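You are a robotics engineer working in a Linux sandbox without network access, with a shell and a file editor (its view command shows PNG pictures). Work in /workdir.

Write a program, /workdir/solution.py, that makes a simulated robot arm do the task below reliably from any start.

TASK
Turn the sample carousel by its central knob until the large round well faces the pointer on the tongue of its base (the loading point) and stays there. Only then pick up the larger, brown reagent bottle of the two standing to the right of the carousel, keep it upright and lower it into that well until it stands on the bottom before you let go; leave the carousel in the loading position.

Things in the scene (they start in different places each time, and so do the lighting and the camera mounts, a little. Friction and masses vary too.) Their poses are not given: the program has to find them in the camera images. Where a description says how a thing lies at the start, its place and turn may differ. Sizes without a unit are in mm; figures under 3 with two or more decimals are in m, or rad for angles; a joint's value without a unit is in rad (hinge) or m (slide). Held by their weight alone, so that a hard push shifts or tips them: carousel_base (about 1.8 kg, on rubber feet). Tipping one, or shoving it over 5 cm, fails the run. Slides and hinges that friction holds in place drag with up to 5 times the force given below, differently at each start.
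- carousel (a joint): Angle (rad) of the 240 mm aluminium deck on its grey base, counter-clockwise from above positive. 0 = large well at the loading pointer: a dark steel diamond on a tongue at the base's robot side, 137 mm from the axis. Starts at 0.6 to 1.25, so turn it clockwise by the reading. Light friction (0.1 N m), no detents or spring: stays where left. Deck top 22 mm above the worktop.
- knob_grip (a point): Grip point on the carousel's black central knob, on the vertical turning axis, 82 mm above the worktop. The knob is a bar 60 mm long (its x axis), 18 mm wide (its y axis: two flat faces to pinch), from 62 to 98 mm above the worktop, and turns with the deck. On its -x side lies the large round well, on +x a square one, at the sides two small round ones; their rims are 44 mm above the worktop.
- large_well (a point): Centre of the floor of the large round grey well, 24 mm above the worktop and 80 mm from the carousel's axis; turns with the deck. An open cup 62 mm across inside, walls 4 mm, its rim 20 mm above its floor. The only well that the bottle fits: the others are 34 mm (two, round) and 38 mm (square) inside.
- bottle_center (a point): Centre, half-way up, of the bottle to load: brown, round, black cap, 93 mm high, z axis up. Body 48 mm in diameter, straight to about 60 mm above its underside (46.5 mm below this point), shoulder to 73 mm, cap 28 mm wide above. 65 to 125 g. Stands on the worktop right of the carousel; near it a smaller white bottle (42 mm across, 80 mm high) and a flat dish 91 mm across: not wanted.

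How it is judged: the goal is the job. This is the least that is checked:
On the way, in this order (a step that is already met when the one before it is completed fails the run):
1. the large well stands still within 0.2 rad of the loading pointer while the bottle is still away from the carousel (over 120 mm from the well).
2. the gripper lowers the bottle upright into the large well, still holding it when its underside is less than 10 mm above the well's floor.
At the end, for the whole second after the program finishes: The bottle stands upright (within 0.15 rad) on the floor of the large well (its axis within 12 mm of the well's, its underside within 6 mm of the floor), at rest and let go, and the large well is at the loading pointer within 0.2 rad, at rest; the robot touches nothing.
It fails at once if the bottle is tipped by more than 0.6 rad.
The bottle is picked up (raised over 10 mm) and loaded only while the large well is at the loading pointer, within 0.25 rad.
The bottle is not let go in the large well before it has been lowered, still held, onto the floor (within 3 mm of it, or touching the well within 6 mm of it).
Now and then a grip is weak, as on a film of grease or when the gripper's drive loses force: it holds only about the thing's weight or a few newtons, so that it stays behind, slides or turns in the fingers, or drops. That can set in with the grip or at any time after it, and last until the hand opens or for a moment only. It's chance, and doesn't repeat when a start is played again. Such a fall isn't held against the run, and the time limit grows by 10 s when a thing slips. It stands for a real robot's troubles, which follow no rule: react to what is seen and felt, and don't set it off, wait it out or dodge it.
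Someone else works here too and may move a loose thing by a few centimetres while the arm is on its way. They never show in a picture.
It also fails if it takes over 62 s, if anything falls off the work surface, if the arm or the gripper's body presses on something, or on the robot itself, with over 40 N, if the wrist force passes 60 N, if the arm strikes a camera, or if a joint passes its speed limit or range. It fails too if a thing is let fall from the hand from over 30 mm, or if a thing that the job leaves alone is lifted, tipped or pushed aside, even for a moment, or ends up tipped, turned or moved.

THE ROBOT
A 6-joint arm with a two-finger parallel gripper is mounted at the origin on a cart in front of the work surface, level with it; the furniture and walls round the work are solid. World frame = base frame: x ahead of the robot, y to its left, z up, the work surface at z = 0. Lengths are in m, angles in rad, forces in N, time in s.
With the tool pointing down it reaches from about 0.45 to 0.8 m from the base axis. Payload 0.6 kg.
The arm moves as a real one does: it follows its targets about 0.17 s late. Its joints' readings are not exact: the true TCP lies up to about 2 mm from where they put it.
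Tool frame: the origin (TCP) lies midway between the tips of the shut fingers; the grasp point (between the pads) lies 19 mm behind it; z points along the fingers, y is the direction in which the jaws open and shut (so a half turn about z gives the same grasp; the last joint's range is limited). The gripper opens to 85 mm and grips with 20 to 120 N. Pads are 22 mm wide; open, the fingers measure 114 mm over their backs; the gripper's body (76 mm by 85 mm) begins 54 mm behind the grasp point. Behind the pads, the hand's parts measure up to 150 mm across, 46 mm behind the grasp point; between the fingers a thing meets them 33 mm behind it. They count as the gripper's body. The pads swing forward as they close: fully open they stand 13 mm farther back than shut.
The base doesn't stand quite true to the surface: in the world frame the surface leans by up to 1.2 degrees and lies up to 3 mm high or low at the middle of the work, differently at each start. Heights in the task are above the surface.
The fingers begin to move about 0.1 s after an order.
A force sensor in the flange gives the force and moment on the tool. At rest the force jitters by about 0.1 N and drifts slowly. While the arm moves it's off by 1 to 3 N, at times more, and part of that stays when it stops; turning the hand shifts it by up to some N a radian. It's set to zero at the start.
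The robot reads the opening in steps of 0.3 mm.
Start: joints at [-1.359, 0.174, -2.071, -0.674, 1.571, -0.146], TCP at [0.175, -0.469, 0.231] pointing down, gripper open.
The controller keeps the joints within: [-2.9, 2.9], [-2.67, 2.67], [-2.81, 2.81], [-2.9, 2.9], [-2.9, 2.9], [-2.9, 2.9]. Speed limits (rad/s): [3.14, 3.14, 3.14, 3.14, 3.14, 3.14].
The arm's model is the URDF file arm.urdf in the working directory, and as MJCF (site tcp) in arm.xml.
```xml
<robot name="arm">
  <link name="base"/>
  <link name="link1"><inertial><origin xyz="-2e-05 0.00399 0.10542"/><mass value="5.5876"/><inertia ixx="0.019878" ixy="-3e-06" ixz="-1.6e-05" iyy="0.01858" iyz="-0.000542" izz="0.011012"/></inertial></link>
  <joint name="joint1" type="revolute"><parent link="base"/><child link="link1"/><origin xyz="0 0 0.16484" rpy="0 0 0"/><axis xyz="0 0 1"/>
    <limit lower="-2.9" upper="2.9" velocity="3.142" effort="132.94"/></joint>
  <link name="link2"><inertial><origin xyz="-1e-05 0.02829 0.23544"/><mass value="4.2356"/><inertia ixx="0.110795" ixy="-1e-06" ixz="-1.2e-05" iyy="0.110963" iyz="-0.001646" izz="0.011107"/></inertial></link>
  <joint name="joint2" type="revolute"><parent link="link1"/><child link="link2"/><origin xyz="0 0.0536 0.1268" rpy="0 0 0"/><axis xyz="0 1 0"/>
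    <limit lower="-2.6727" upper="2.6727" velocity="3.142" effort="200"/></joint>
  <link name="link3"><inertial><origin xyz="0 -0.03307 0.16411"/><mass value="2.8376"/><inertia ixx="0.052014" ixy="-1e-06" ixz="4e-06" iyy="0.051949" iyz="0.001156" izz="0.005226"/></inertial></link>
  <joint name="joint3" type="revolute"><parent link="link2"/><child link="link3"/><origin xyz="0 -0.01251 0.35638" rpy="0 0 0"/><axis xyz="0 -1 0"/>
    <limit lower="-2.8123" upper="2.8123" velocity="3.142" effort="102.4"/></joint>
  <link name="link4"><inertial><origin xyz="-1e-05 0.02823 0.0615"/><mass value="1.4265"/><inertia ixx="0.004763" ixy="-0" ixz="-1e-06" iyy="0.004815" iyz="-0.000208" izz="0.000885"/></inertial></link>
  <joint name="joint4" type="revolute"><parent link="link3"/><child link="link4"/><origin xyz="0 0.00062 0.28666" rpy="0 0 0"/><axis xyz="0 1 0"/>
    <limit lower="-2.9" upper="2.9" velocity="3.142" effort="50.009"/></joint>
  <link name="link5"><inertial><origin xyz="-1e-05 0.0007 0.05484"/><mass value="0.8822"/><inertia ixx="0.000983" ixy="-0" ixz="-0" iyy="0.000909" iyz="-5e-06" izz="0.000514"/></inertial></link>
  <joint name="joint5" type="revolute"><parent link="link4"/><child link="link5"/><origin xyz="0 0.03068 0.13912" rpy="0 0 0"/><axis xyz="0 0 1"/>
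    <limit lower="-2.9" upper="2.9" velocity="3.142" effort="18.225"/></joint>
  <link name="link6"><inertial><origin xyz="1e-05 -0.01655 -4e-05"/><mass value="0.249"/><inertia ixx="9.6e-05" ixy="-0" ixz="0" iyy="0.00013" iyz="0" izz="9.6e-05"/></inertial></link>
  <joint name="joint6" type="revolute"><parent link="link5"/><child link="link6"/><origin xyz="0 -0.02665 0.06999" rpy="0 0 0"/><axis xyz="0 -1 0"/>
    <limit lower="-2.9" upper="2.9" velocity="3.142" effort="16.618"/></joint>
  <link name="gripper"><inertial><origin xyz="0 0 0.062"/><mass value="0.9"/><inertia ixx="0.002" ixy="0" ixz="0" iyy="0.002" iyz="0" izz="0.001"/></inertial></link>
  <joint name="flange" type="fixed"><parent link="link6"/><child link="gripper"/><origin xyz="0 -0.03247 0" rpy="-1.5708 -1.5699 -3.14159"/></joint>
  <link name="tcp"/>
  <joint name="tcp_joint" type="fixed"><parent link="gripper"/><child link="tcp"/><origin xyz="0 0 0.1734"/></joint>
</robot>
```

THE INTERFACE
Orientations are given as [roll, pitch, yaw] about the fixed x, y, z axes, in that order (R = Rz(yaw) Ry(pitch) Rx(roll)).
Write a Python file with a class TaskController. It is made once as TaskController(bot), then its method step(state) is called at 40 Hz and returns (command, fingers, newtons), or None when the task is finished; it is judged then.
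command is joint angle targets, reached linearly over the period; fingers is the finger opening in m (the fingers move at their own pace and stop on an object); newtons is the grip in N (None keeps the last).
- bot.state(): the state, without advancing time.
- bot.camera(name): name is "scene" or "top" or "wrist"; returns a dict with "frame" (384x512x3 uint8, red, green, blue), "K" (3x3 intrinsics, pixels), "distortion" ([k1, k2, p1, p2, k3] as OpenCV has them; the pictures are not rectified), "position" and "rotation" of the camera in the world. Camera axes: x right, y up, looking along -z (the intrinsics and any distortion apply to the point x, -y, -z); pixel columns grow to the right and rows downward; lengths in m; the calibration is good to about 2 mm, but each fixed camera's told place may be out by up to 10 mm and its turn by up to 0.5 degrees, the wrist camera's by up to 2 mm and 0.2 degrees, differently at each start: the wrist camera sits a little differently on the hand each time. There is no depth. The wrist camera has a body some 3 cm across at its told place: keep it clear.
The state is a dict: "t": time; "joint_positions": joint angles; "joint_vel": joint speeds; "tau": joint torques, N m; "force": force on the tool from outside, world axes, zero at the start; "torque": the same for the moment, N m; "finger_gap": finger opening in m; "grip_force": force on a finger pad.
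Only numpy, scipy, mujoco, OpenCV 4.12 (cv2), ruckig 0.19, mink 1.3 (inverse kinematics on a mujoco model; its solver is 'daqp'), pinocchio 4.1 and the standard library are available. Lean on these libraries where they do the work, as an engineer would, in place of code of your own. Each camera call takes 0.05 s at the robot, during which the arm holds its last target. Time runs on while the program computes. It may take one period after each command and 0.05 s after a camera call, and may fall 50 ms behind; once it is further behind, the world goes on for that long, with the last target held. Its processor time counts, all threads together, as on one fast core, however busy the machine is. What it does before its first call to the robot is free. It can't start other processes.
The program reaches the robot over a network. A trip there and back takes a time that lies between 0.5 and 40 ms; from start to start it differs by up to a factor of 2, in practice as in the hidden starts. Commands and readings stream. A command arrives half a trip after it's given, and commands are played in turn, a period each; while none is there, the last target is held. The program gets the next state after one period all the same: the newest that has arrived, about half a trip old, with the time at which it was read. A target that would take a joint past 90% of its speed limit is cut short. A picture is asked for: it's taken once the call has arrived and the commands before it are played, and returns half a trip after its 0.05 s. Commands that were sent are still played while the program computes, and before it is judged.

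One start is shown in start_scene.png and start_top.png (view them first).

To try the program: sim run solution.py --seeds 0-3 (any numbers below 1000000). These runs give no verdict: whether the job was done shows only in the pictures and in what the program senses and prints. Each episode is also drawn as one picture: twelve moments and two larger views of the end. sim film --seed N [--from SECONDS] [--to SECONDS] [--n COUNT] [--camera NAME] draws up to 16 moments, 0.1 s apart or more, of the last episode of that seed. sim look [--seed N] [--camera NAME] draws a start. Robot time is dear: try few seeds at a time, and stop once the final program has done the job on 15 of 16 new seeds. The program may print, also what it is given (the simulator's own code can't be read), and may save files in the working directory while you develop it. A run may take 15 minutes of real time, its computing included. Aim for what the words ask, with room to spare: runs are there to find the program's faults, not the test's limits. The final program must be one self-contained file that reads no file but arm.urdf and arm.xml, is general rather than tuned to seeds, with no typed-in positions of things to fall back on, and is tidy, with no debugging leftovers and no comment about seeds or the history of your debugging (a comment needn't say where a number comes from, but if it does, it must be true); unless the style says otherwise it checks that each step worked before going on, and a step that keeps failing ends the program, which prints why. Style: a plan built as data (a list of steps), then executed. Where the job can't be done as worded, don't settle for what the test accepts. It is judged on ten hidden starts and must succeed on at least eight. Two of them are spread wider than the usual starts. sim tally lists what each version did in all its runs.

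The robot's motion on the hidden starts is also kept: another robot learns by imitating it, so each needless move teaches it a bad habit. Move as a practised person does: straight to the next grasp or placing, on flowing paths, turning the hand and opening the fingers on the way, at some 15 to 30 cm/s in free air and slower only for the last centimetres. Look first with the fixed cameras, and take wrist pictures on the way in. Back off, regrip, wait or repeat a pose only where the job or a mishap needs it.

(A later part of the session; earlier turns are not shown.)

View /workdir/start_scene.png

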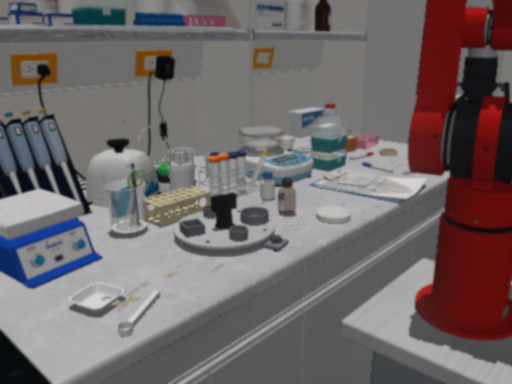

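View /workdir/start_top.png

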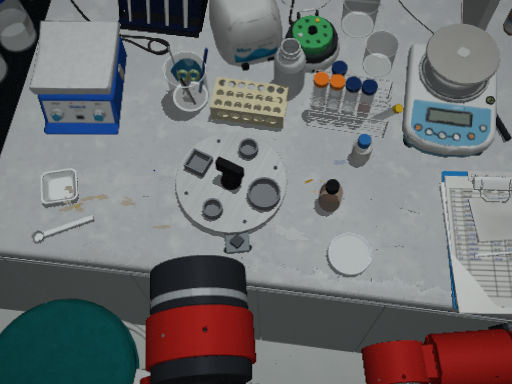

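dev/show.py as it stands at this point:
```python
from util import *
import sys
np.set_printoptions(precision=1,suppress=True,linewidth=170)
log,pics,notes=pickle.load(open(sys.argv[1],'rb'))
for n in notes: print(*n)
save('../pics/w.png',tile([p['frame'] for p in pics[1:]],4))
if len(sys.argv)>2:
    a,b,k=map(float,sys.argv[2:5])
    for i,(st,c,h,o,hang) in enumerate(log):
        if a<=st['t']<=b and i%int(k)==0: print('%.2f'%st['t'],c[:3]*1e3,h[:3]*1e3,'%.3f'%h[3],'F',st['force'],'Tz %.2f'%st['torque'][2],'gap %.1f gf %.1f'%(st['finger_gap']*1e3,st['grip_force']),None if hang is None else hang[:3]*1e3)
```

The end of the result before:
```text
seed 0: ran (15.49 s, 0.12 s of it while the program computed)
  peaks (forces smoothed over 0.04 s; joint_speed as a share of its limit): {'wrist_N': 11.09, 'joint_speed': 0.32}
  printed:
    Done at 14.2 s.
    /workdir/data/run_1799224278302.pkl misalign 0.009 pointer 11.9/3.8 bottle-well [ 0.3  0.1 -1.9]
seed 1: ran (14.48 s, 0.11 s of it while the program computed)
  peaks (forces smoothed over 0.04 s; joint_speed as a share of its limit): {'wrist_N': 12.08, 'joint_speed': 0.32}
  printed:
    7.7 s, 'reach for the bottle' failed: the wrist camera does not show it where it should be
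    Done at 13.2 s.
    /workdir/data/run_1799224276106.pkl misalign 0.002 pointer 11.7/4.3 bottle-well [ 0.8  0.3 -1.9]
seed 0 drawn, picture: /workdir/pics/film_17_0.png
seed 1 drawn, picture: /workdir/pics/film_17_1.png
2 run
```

```bash
cd /workdir/dev; python show.py ../data/run_1799224278302.pkl 3 15 3; python show.py ../data/run_1799224276106.pkl
```

View /workdir/pics/w.png

View /workdir/pics/film_17_0.png

```text
0.0 0 -1 STEP survey the bench
0.26 1 1 STEP reach for the knob
2.48 90 2 track car True [517.874, 122.451, 0.826, 0.791] hand [434.0, -32.5, 164.7, 0.2]
2.96 107 3 track car True [518.164, 121.522, 2.215, 0.79] hand [492.2, 68.7, 150.8, 0.6]
3.89 142 4 track car True [518.71, 121.003, 3.181, 0.791] hand [518.0, 121.1, 76.2, 0.8]
3.89 142 4 STEP pinch the knob
4.29 156 4 STEP turn the well to the pointer
6.37 239 4 STEP let go of the knob
6.62 249 5 track car True [518.404, 121.237, 3.856, -0.326] hand [518.0, 122.3, 72.5, -0.3]
6.62 249 5 STEP reach for the bottle
7.75 292 6 track bot True [542.983, -133.444, -2.159, 0.027] hand [528.6, 41.6, 145.1, -0.3]
8.22 309 7 track bot True [543.019, -132.518, -1.799, 0.106] hand [541.4, -74.8, 141.4, -0.3]
9.07 341 8 track bot True [543.177, -132.212, -1.651, 0.144] hand [542.7, -131.9, 77.1, -0.3]
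9.16 342 8 STEP grip the bottle
9.48 355 8 STEP carry it over the well
11.41 432 9 track car True [518.162, 121.339, 3.736, -0.325] hand [466.6, 78.9, 199.9, -0.3]
11.63 439 9 STEP lower it to the floor
13.13 499 9 STEP let go and withdraw
14.11 538 9 STEP check the result
14.11 538 10 track bot True [442.647, 147.029, 25.848, 0.072] hand [442.4, 146.9, 160.3, -0.3]
3.04 [513.5 109.6 145.2] [501.   86.1 148.4] 0.653 F [-6.6 -4.9  0.4] Tz 0.09 gap 50.0 gf 0.0 None
3.12 [517.  117.  143.9] [506.   96.3 146.8] 0.690 F [-6.7 -7.1 -0.9] Tz 0.09 gap 50.0 gf 0.0 None
3.19 [518.3 120.6 140.3] [510.5 105.5 145.5] 0.724 F [-7.2 -7.2 -0.3] Tz 0.10 gap 50.0 gf 0.0 None
3.27 [518.2 121.5 133. ] [514.5 112.7 144.3] 0.751 F [-6.5 -6.7  0.8] Tz 0.09 gap 50.0 gf 0.0 None
3.34 [518.2 121.5 122.5] [516.6 117.3 140.9] 0.770 F [-7.  -7.3  0.1] Tz 0.09 gap 50.0 gf 0.0 None
3.42 [518.2 121.5 111.3] [517.8 119.6 134.6] 0.780 F [-7.7 -7.1  0.3] Tz 0.10 gap 50.0 gf 0.0 None
3.49 [518.2 121.5 100. ] [518.9 120.6 126.2] 0.785 F [-7.  -6.5  0. ] Tz 0.10 gap 50.0 gf 0.0 None
3.57 [518.2 121.5  89. ] [518.9 121.  115.7] 0.788 F [-7.  -8.1 -0. ] Tz 0.10 gap 50.0 gf 0.0 None
3.64 [518.2 121.5  79.7] [518.9 121.1 104.7] 0.789 F [-7.5 -7.3 -1.2] Tz 0.10 gap 50.0 gf 0.0 None
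3.72 [518.2 121.5  74.2] [518.8 121.2  93.9] 0.789 F [-7.3 -7.2 -0.7] Tz 0.08 gap 50.0 gf 0.0 None
3.79 [518.2 121.5  72.4] [518.4 121.1  84.3] 0.789 F [-6.9 -7.6 -0.5] Tz 0.09 gap 50.0 gf 0.0 None
3.87 [518.2 121.5  72.2] [518.  121.1  77.6] 0.789 F [-6.9 -7.1 -1.3] Tz 0.10 gap 50.0 gf 0.0 None
3.99 [518.2 121.5  72.2] [518.4 121.3  73.8] 0.790 F [-7.1 -6.5 -0.1] Tz 0.09 gap 50.0 gf 0.0 None
4.07 [518.2 121.5  72.2] [518.7 121.4  73.4] 0.790 F [-7.2 -6.7  0.4] Tz 0.08 gap 47.7 gf 0.0 None
4.14 [518.2 121.5  72.2] [518.7 121.5  73.1] 0.790 F [-7.4 -7.3 -0.4] Tz 0.10 gap 36.7 gf 0.0 None
4.22 [518.2 121.5  72.2] [518.6 121.5  72.9] 0.790 F [-6.6 -6.8  0.1] Tz 0.10 gap 25.5 gf 0.0 None
4.29 [518.2 121.5  72.2] [518.4 121.8  73. ] 0.791 F [-6.  -7.5 -3.5] Tz 0.15 gap 16.9 gf 69.2 None
4.37 [518.2 121.5  72.2] [518.4 121.8  73. ] 0.791 F [-10.2  -8.    4.8] Tz 0.17 gap 16.9 gf 70.7 None
4.44 [518.2 121.5  72.2] [518.4 121.8  73. ] 0.790 F [-10.8  -8.2   5.5] Tz 0.21 gap 16.9 gf 70.8 None
4.52 [518.2 121.5  72.2] [518.4 121.8  73. ] 0.784 F [-11.1  -8.6   5.7] Tz 0.64 gap 16.9 gf 71.0 None
4.59 [518.2 121.5  72.2] [518.4 121.9  73. ] 0.761 F [-10.8  -8.4   6. ] Tz 0.60 gap 16.9 gf 70.9 None
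4.67 [518.2 121.5  72.2] [518.4 121.9  73. ] 0.718 F [-11.7  -8.9   6.2] Tz 0.61 gap 16.9 gf 70.9 None
4.74 [518.2 121.5  72.2] [518.3 121.9  73. ] 0.661 F [-12.1  -8.4   7.5] Tz 0.60 gap 16.9 gf 71.0 None
4.82 [518.1 121.5  72.2] [518.3 122.   73. ] 0.595 F [-12.4  -7.5   7.6] Tz 0.59 gap 16.9 gf 71.0 None
4.89 [518.1 121.5  72.2] [518.2 122.1  73. ] 0.524 F [-12.7  -6.7   8.4] Tz 0.58 gap 16.9 gf 71.1 None
4.97 [518.1 121.5  72.2] [518.2 122.2  73. ] 0.451 F [-13.   -6.3   9.2] Tz 0.58 gap 16.9 gf 71.3 None
5.04 [518.1 121.5  72.2] [518.1 122.3  73. ] 0.377 F [-13.4  -6.3   8.8] Tz 0.58 gap 16.9 gf 71.4 None
5.12 [518.  121.5  72.2] [518.1 122.3  73. ] 0.302 F [-14.   -5.    8.8] Tz 0.57 gap 16.9 gf 71.5 None
5.19 [518.  121.5  72.2] [518.1 122.4  73. ] 0.228 F [-13.3  -5.4   9. ] Tz 0.57 gap 16.9 gf 71.5 None
5.27 [518.  121.5  72.2] [518.  122.5  73. ] 0.153 F [-12.   -4.5   9. ] Tz 0.57 gap 16.9 gf 71.4 None
5.34 [518.  121.5  72.2] [518.  122.6  73. ] 0.078 F [-12.3  -3.1   9.1] Tz 0.56 gap 16.9 gf 71.4 None
5.42 [518.  121.5  72.2] [518.  122.7  73. ] 0.003 F [-12.   -2.1   7.7] Tz 0.56 gap 16.9 gf 71.4 None
5.49 [518.  121.6  72.2] [518.  122.8  73. ] -0.072 F [-11.   -2.4   8.8] Tz 0.56 gap 16.9 gf 71.3 None
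5.57 [518.  121.6  72.2] [518.  122.9  73. ] -0.146 F [-10.9  -1.8   8.4] Tz 0.54 gap 16.9 gf 71.3 None
5.64 [518.  121.7  72.2] [518. 123.  73.] -0.212 F [-10.2  -0.7   7.4] Tz 0.53 gap 16.9 gf 71.2 None
5.72 [518.  121.8  72.2] [518.  123.1  73. ] -0.264 F [-8.6 -0.7  7.2] Tz 0.51 gap 16.9 gf 71.2 None
5.79 [518.  121.8  72.2] [518.  123.1  73. ] -0.296 F [-8.3 -0.8  7.3] Tz 0.51 gap 16.9 gf 71.1 None
5.87 [518.  121.8  72.2] [518.1 123.1  73. ] -0.314 F [-8.  -0.3  6.9] Tz 0.51 gap 16.9 gf 71.1 None
5.94 [518.  121.8  72.2] [518.1 123.1  73. ] -0.322 F [-7.8 -0.4  6.3] Tz 0.51 gap 16.9 gf 71.1 None
6.02 [518.  121.8  72.2] [518.1 123.1  73. ] -0.326 F [-8.   0.   6.5] Tz 0.51 gap 16.9 gf 71.1 None
6.09 [518.  121.8  72.2] [518.1 123.1  73. ] -0.328 F [-7.7 -0.3  6.3] Tz 0.52 gap 16.9 gf 71.1 None
6.17 [518.  121.8  72.2] [518.1 123.1  73. ] -0.329 F [-8.2 -0.   6.6] Tz 0.51 gap 16.9 gf 71.1 None
6.24 [518.  121.8  72.2] [518.1 123.1  73. ] -0.329 F [-8.1  0.3  6.1] Tz 0.51 gap 16.9 gf 71.1 None
6.32 [518.  121.8  72.2] [518.1 123.1  73. ] -0.330 F [-7.7 -0.3  6.1] Tz 0.51 gap 16.9 gf 71.1 None
6.39 [518.  121.8  72.2] [518.1 123.1  73. ] -0.330 F [-7.8 -0.4  6.4] Tz 0.51 gap 16.9 gf 71.1 None
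6.47 [518.  121.8  72.2] [518.1 123.1  73. ] -0.330 F [-8.  -0.1  6.6] Tz 0.51 gap 16.9 gf 71.1 None
6.54 [518.  121.8  72.2] [517.6 121.7  72.1] -0.334 F [-5.7 -2.2 -0.6] Tz 0.03 gap 26.6 gf 0.0 None
6.62 [518.  121.8  72.2] [518.  122.3  72.5] -0.333 F [-5.1 -0.2  0.2] Tz 0.04 gap 37.6 gf 0.0 None
6.75 [518.  121.8  73. ] [517.9 122.1  72.3] -0.334 F [-4.8 -0.5  0.1] Tz 0.04 gap 50.0 gf 0.0 None
6.83 [518.  121.8  76.7] [517.8 121.9  72.2] -0.334 F [-5.  -1.1 -0.4] Tz 0.04 gap 55.4 gf 0.0 None
6.90 [518.  121.8  84.6] [517.3 121.9  72.4] -0.334 F [-5.6 -1.2 -0. ] Tz 0.05 gap 55.9 gf 0.0 None
6.97 [518.  121.8  96.5] [516.6 121.7  75.2] -0.334 F [-5.1 -0.9 -1.2] Tz 0.03 gap 55.9 gf 0.0 None
7.05 [518.  121.8 110.3] [516.4 121.7  81.9] -0.334 F [-5.2 -1.7 -1. ] Tz 0.03 gap 55.9 gf 0.0 None
7.12 [518.1 121.  124.1] [516.9 121.7  92.3] -0.334 F [-5.5 -1.  -0.2] Tz 0.04 gap 55.9 gf 0.0 None
7.20 [518.6 117.4 135.5] [517.3 121.6 104.7] -0.334 F [-5.3 -0.6 -0.9] Tz 0.04 gap 55.9 gf 0.0 None
7.28 [519.6 109.5 142.8] [517.9 120.8 117.8] -0.334 F [-5.1 -1.  -1.2] Tz 0.03 gap 55.9 gf 0.0 None
7.35 [521.3  97.1 145.7] [518.8 117.7 129.5] -0.334 F [-4.3 -0.1  0.7] Tz 0.03 gap 55.9 gf 0.0 None
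7.42 [523.5  80.5 146. ] [519.8 111.1 138.1] -0.333 F [-5.8  0.5 -0.1] Tz 0.03 gap 55.9 gf 0.0 None
7.50 [526.2  60.7 145.7] [521.2 100.4 142.8] -0.333 F [-5.2  0.3  0.5] Tz 0.04 gap 55.9 gf 0.0 None
7.58 [529.   39.9 145.3] [522.9  85.5 144.4] -0.333 F [-4.8  0.2 -1.3] Tz 0.04 gap 55.9 gf 0.0 None
7.65 [531.8  19.1 144.8] [525.1  67.8 144.8] -0.334 F [-5.9 -1.  -0.4] Tz 0.03 gap 55.9 gf 0.0 None
7.72 [534.6  -1.7 144.4] [527.6  48.3 144.8] -0.334 F [-6.2 -0.1 -1.4] Tz 0.04 gap 55.9 gf 0.0 None
7.85 [537.4 -22.5 144. ] [532.3  15.9 145.3] -0.338 F [-4.2 -2.6 -0.1] Tz 0.03 gap 55.9 gf 0.0 None
7.92 [539.2 -43.2 143. ] [533.9   1.9 144.8] -0.335 F [-5.6  1.6  0.3] Tz 0.03 gap 55.9 gf 0.0 None
8.00 [540.8 -64.  141.8] [536.1 -15.9 144.4] -0.335 F [-5.8 -0.8 -0.3] Tz 0.05 gap 55.9 gf 0.0 None
8.07 [542.3 -84.3 140.6] [538.2 -34.8 143.7] -0.335 F [-4.7  0.8 -0.7] Tz 0.03 gap 55.9 gf 0.0 None
8.15 [ 543.6 -102.5  139.5] [539.9 -54.9 142.6] -0.335 F [-6.  -1.5 -0.5] Tz 0.04 gap 55.9 gf 0.0 None
8.22 [ 544.3 -116.7  138.4] [541.4 -74.8 141.4] -0.336 F [-5.5 -0.7  0.5] Tz 0.04 gap 55.9 gf 0.0 None
8.35 [ 544.4 -126.2  137.2] [ 542.9 -101.6  139.7] -0.338 F [-5.9 -2.7  0.1] Tz 0.03 gap 55.9 gf 0.0 None
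8.43 [ 543.9 -131.1  134. ] [ 543.5 -111.8  138.8] -0.336 F [-4.9 -1.2 -0.1] Tz 0.03 gap 55.9 gf 0.0 None
8.50 [ 543.1 -132.5  127. ] [ 543.9 -121.   137.5] -0.336 F [-4.7 -1.1 -0.1] Tz 0.03 gap 55.9 gf 0.0 None
8.57 [ 543.  -132.5  117.2] [ 543.9 -126.8  134.5] -0.336 F [-5.1 -1.7 -0.4] Tz 0.03 gap 55.9 gf 0.0 None
8.65 [ 543.  -132.5  106. ] [ 544.4 -130.2  129.2] -0.335 F [-4.9 -2.6  0. ] Tz 0.02 gap 55.9 gf 0.0 None
8.72 [ 543.  -132.5   94.8] [ 544.3 -131.5  120.7] -0.334 F [-4.2 -1.1  0.8] Tz 0.04 gap 55.9 gf 0.0 None
8.80 [ 543.  -132.5   84.5] [ 543.8 -131.9  110.2] -0.334 F [-4.6 -1.  -0.4] Tz 0.04 gap 55.9 gf 0.0 None
8.88 [ 543.  -132.5   77.1] [ 543.7 -132.1   99.5] -0.334 F [-5.3 -1.3 -1.3] Tz 0.03 gap 55.9 gf 0.0 None
8.95 [ 543.  -132.5   73.9] [ 543.3 -132.    89.2] -0.334 F [-6.5 -1.8 -0.8] Tz 0.03 gap 55.9 gf 0.0 None
9.03 [ 543.  -132.5   73.2] [ 542.9 -131.9   81. ] -0.334 F [-5.2 -1.5 -0.5] Tz 0.04 gap 55.9 gf 0.0 None
9.16 [ 543.  -132.5   73.2] [ 543.1 -132.2   75. ] -0.334 F [-4.7 -0.8 -0.4] Tz 0.03 gap 55.9 gf 0.0 None
9.23 [ 543.  -132.5   73.2] [ 543.5 -132.4   74.5] -0.334 F [-5.2 -1.1 -0.1] Tz 0.04 gap 55.9 gf 0.0 None
9.31 [ 543.  -132.5   73.2] [ 543.6 -132.5   74.3] -0.334 F [-5.  -1.5  0. ] Tz 0.04 gap 50.0 gf 0.0 None
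9.38 [ 543.  -132.5   73.2] [ 543.5 -132.6   74. ] -0.334 F [-4.7 -0.7 -0.3] Tz 0.02 gap 39.1 gf 0.0 None
9.46 [ 543.  -132.5   73.2] [ 543.4 -132.5   73.8] -0.334 F [-5.2 -1.   0.3] Tz 0.03 gap 27.8 gf 2.4 None
9.53 [ 543.  -132.5   73.6] [ 543.5 -132.6   73.9] -0.335 F [-4.7 -1.1  0.4] Tz 0.04 gap 26.3 gf 30.3 [  0.    0.  -75.6]
9.61 [ 543.  -132.5   76. ] [ 543.5 -132.6   73.9] -0.335 F [-4.9 -1.1  0.7] Tz 0.03 gap 26.3 gf 30.3 [  0.    0.  -75.6]
9.68 [ 543.  -132.5   82.4] [ 543.4 -132.6   73.9] -0.335 F [-4.3 -1.3  0.6] Tz 0.03 gap 26.3 gf 30.3 [  0.    0.  -75.6]
9.76 [ 543.  -132.5   92.2] [ 541.8 -132.    74.5] -0.335 F [-5.1 -1.3 -2.2] Tz 0.03 gap 26.3 gf 30.2 [  0.    0.  -75.6]
9.83 [ 543.  -132.5  103.4] [ 541.2 -131.8   79.4] -0.335 F [-5.  -0.9 -2. ] Tz 0.03 gap 26.3 gf 30.2 [  0.    0.  -75.6]
9.91 [ 543.  -132.5  114.6] [ 541.6 -132.    88.2] -0.335 F [-5.3 -0.7 -2.2] Tz 0.03 gap 26.3 gf 30.2 [  0.    0.  -75.6]
9.98 [ 543.  -132.5  125.9] [ 542.1 -132.2   98.5] -0.335 F [-5.8 -0.4 -2.3] Tz 0.04 gap 26.3 gf 30.2 [  0.    0.  -75.6]
10.06 [ 542.9 -132.2  137.1] [ 542.2 -132.2  109.3] -0.335 F [-4.3  0.1 -1.5] Tz 0.02 gap 26.3 gf 30.2 [  0.    0.  -75.6]
10.13 [ 542.1 -129.9  148.4] [ 542.2 -132.2  120.3] -0.335 F [-4.2 -1.  -2.8] Tz 0.03 gap 26.3 gf 30.2 [  0.    0.  -75.6]
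10.21 [ 539.9 -123.8  159.6] [ 541.9 -132.1  131.5] -0.335 F [-5.7 -0.9 -2. ] Tz 0.03 gap 26.3 gf 30.2 [  0.    0.  -75.6]
10.28 [ 536.2 -113.5  170.9] [ 540.9 -130.2  142.7] -0.336 F [-5.  -2.  -1.7] Tz 0.04 gap 26.3 gf 30.2 [  0.    0.  -75.6]
10.36 [531.2 -99.7 182. ] [ 539.1 -125.2  154. ] -0.337 F [-4.9 -2.8 -1.9] Tz 0.03 gap 26.3 gf 30.2 [  0.    0.  -75.6]
10.43 [525.7 -84.4 191.4] [ 536.7 -116.8  166. ] -0.337 F [-4.2 -2.1 -1.5] Tz 0.02 gap 26.3 gf 30.2 [  0.    0.  -75.6]
10.51 [520.1 -68.9 197.2] [ 532.8 -104.8  177.2] -0.337 F [-4.6 -2.3 -0.7] Tz 0.04 gap 26.3 gf 30.2 [  0.    0.  -75.6]
10.58 [514.6 -53.3 199.2] [528.1 -90.9 187. ] -0.336 F [-4.9 -1.8 -0.3] Tz 0.03 gap 26.3 gf 30.2 [  0.    0.  -75.6]
10.66 [509.  -37.8 199.4] [523.1 -76.  194.1] -0.336 F [-3.7 -2.6 -0.1] Tz 0.03 gap 26.3 gf 30.2 [  0.    0.  -75.6]
10.73 [503.4 -22.3 199.4] [517.5 -60.7 197.8] -0.335 F [-4.5 -2.2 -1.1] Tz 0.03 gap 26.3 gf 30.2 [  0.    0.  -75.6]
10.81 [497.8  -6.7 199.4] [511.5 -45.1 199. ] -0.335 F [-5.5 -2.5 -0.7] Tz 0.04 gap 26.3 gf 30.2 [  0.    0.  -75.6]
10.88 [492.2   8.8 199.4] [505.4 -29.5 199.2] -0.335 F [-4.9 -1.6 -0.7] Tz 0.02 gap 26.3 gf 30.2 [  0.    0.  -75.6]
10.96 [486.7  24.3 199.4] [499.9 -14.  199.5] -0.335 F [-3.9 -1.4 -1.7] Tz 0.03 gap 26.3 gf 30.2 [  0.    0.  -75.6]
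11.03 [481.1  39.8 199.4] [494.4   1.5 199.7] -0.335 F [-4.7 -2.1 -0.9] Tz 0.04 gap 26.3 gf 30.2 [  0.    0.  -75.6]
11.11 [475.5  55.4 199.4] [488.8  17.  199.8] -0.335 F [-5.1 -2.2 -1.8] Tz 0.02 gap 26.3 gf 30.2 [  0.    0.  -75.6]
11.18 [469.9  70.9 199.4] [483.2  32.5 199.8] -0.335 F [-5.5 -0.9 -2.3] Tz 0.03 gap 26.3 gf 30.2 [  0.    0.  -75.6]
11.26 [464.3  86.4 199.4] [477.7  48.  199.9] -0.335 F [-5.5 -2.3 -0.9] Tz 0.02 gap 26.3 gf 30.2 [  0.    0.  -75.6]
11.33 [458.8 102.  199.4] [472.1  63.5 199.9] -0.335 F [-5.8 -1.5 -1.4] Tz 0.03 gap 26.3 gf 30.2 [  0.    0.  -75.6]
11.41 [453.3 117.1 199.4] [466.6  78.9 199.9] -0.335 F [-4.4 -2.6 -2.4] Tz 0.03 gap 26.3 gf 30.2 [  0.    0.  -74.1]
11.53 [448.5 130.3 199.1] [458.3 101.6 199.9] -0.334 F [-5.4 -1.7 -1.1] Tz 0.03 gap 26.3 gf 30.2 [  0.    0.  -74.1]
11.61 [445.1 139.8 198.8] [454.3 112.8 199.9] -0.335 F [-5.6 -1.7 -1.1] Tz 0.03 gap 26.3 gf 30.2 [  0.    0.  -74.1]
11.68 [443.1 145.  198.1] [450.2 124.  199.7] -0.335 F [-4.8 -1.8 -0.1] Tz 0.02 gap 26.3 gf 30.2 [  0.    0.  -74.1]
11.76 [442.4 146.7 195.3] [446.8 133.5 199.4] -0.334 F [-5.4 -1.1 -0.7] Tz 0.03 gap 26.3 gf 30.2 [  0.    0.  -74.1]
11.83 [442.4 146.9 188.7] [444.8 140.1 199.1] -0.334 F [-5.8 -1.2 -1.2] Tz 0.02 gap 26.3 gf 30.2 [  0.    0.  -74.1]
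11.91 [442.4 146.9 178.9] [444.4 143.8 197.1] -0.334 F [-4.6 -1.1  0.3] Tz 0.04 gap 26.3 gf 30.2 [  0.    0.  -74.1]
11.98 [442.4 146.9 167.7] [443.8 145.4 191.1] -0.335 F [-4.6 -1.3 -0.2] Tz 0.03 gap 26.3 gf 30.2 [  0.    0.  -74.1]
12.06 [442.4 146.9 156.5] [443.4 146.1 182.5] -0.335 F [-4.8 -0.3 -1.1] Tz 0.03 gap 26.3 gf 30.2 [  0.    0.  -74.1]
12.13 [442.4 146.9 145.2] [443.3 146.3 172.5] -0.335 F [-5.1 -1.2 -1.4] Tz 0.03 gap 26.3 gf 30.2 [  0.    0.  -74.1]
12.21 [442.4 146.9 134. ] [443.3 146.5 161.7] -0.335 F [-5.2 -1.7 -0.3] Tz 0.03 gap 26.3 gf 30.2 [  0.    0.  -74.1]
12.28 [442.4 146.9 123.1] [443.4 146.5 150.7] -0.336 F [-4.9 -1.  -1.2] Tz 0.03 gap 26.3 gf 30.2 [  0.    0.  -74.1]
12.36 [442.4 146.9 114.3] [443.5 146.5 139.6] -0.336 F [-4.4 -0.6 -1.7] Tz 0.04 gap 26.3 gf 30.2 [  0.    0.  -74.1]
12.43 [442.4 146.9 109.4] [443.3 146.5 128.7] -0.336 F [-5.3 -0.5 -1. ] Tz 0.04 gap 26.3 gf 30.2 [  0.    0.  -74.1]
12.51 [442.4 146.9 107.2] [442.9 146.4 119.5] -0.336 F [-5.2  0.  -2.1] Tz 0.03 gap 26.3 gf 30.2 [  0.    0.  -74.1]
12.58 [442.4 146.9 106.1] [442.7 146.4 113.2] -0.336 F [-4.8 -0.7 -1.7] Tz 0.02 gap 26.3 gf 30.2 [  0.    0.  -74.1]
12.66 [442.4 146.9 105.1] [442.9 146.5 109.8] -0.336 F [-4.5 -1.1 -0.8] Tz 0.04 gap 26.3 gf 30.2 [  0.    0.  -74.1]
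12.73 [442.4 146.9 104. ] [443.1 146.7 107.9] -0.335 F [-5.4 -1.1 -1. ] Tz 0.04 gap 26.3 gf 30.2 [  0.    0.  -74.1]
12.81 [442.4 146.9 103. ] [443.1 146.8 106.5] -0.335 F [-4.5 -0.2 -1. ] Tz 0.03 gap 26.3 gf 30.2 [  0.    0.  -74.1]
12.88 [442.4 146.9 101.9] [443.  146.9 105.2] -0.335 F [-5.1 -1.  -0.7] Tz 0.03 gap 26.3 gf 30.2 [  0.    0.  -74.1]
12.96 [442.4 146.9 100.9] [442.8 146.9 104. ] -0.335 F [-4.7 -1.4 -0.5] Tz 0.04 gap 26.3 gf 30.2 [  0.    0.  -74.1]
13.03 [442.4 146.9  99.8] [442.7 146.9 102.8] -0.335 F [-4.8 -1.2 -0.7] Tz 0.04 gap 26.3 gf 30.2 [  0.    0.  -74.1]
13.11 [442.4 146.9  98.8] [442.6 147.  101.6] -0.335 F [-4.8 -0.8 -1.1] Tz 0.03 gap 26.3 gf 30.2 [  0.    0.  -74.1]
13.18 [442.4 146.9 101.3] [443.4 147.  101.3] -0.335 F [-6.  -1.   4.4] Tz 0.03 gap 26.3 gf 30.4 [  0.    0.  -74.1]
13.26 [442.4 146.9 101.3] [443.1 147.  101.1] -0.335 F [-5.1 -1.1  0.2] Tz 0.03 gap 29.0 gf 0.0 [  0.    0.  -74.1]
13.33 [442.4 146.9 101.3] [442.1 146.8 100.3] -0.335 F [-5.8 -1.3 -0.5] Tz 0.03 gap 39.7 gf 0.0 [  0.    0.  -74.1]
13.41 [442.4 146.9 101.7] [442.3 146.9 100.8] -0.335 F [-5.4 -1.3 -0.1] Tz 0.04 gap 50.9 gf 0.0 [  0.    0.  -74.1]
13.48 [442.4 146.9 104.2] [442.2 146.9 100.9] -0.335 F [-5.7 -0.6 -0.4] Tz 0.04 gap 55.9 gf 0.0 [  0.    0.  -74.1]
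13.56 [442.4 146.9 110.6] [441.8 146.7 101.4] -0.335 F [-5.3 -1.2 -0.6] Tz 0.04 gap 55.9 gf 0.0 [  0.    0.  -74.1]
13.63 [442.4 146.9 121. ] [440.9 146.6 103.2] -0.335 F [-5.4 -1.3 -1.7] Tz 0.03 gap 55.9 gf 0.0 [  0.    0.  -74.1]
13.71 [442.4 146.9 133.6] [440.9 146.6 108.7] -0.335 F [-5.3 -1.3 -1.5] Tz 0.03 gap 55.9 gf 0.0 [  0.    0.  -74.1]
13.78 [442.4 146.9 146.1] [441.2 146.6 117.5] -0.335 F [-5.2 -1.  -0.6] Tz 0.05 gap 55.9 gf 0.0 [  0.    0.  -74.1]
13.86 [442.4 146.9 156.5] [441.5 146.7 128.5] -0.335 F [-5.8 -1.1 -1. ] Tz 0.04 gap 55.9 gf 0.0 [  0.    0.  -74.1]
13.93 [442.4 146.9 162.9] [441.9 146.8 140.3] -0.335 F [-5.8 -1.4 -0.3] Tz 0.04 gap 55.9 gf 0.0 [  0.    0.  -74.1]
14.01 [442.4 146.9 165.4] [442.3 146.9 150.9] -0.335 F [-5.3 -1.2  0.3] Tz 0.03 gap 55.9 gf 0.0 [  0.    0.  -74.1]
14.08 [442.4 146.9 165.7] [442.4 146.9 158.5] -0.335 F [-5.2 -0.9  0.9] Tz 0.03 gap 55.9 gf 0.0 [  0.    0.  -74.1]
0.0 0 -1 STEP survey the bench
0.24 1 1 STEP reach for the knob
2.69 99 2 track car True [540.472, 184.956, -0.12, 1.116] hand [443.9, 34.3, 163.2, 0.6]
3.18 116 3 track car True [540.584, 184.984, -0.471, 1.117] hand [502.8, 135.1, 149.9, 0.9]
4.12 151 4 track car True [540.817, 184.988, -0.886, 1.121] hand [539.8, 184.7, 73.1, 1.1]
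4.12 151 4 STEP pinch the knob
4.53 165 4 STEP turn the well to the pointer
5.9 220 4 STEP let go of the knob
6.15 230 5 track car True [540.683, 185.197, -0.833, 0.322] hand [540.2, 185.4, 69.4, 0.3]
6.15 230 5 STEP reach for the bottle
7.14 267 6 track bot False [462.5, -29.42, -0.833, 0.0] hand [524.9, 139.8, 141.2, 0.3]
7.62 284 7 track bot False [462.5, -29.42, -0.833, 0.0] hand [486.0, 30.7, 140.1, 0.3]
7.92 293 7 STEP reach for the bottle
7.92 293 8 track bot True [470.678, -40.989, -3.185, 0.022] hand [468.6, -16.0, 139.1, 0.3]
8.0 294 9 track bot True [470.493, -41.103, -3.686, 0.008] hand [466.0, -21.8, 138.4, 0.3]
8.86 326 10 track bot True [470.535, -41.095, -3.75, 0.039] hand [470.8, -41.1, 76.1, 0.3]
8.95 327 10 STEP grip the bottle
9.28 340 10 STEP carry it over the well
10.55 391 11 track car True [540.45, 185.156, -1.088, 0.316] hand [465.8, 84.3, 140.8, 0.3]
10.81 399 11 STEP lower it to the floor
12.08 450 11 STEP let go and withdraw
13.08 490 11 STEP check the result
13.08 490 12 track bot True [465.18, 160.572, 21.037, 0.098] hand [464.5, 160.3, 157.0, 0.3]
```

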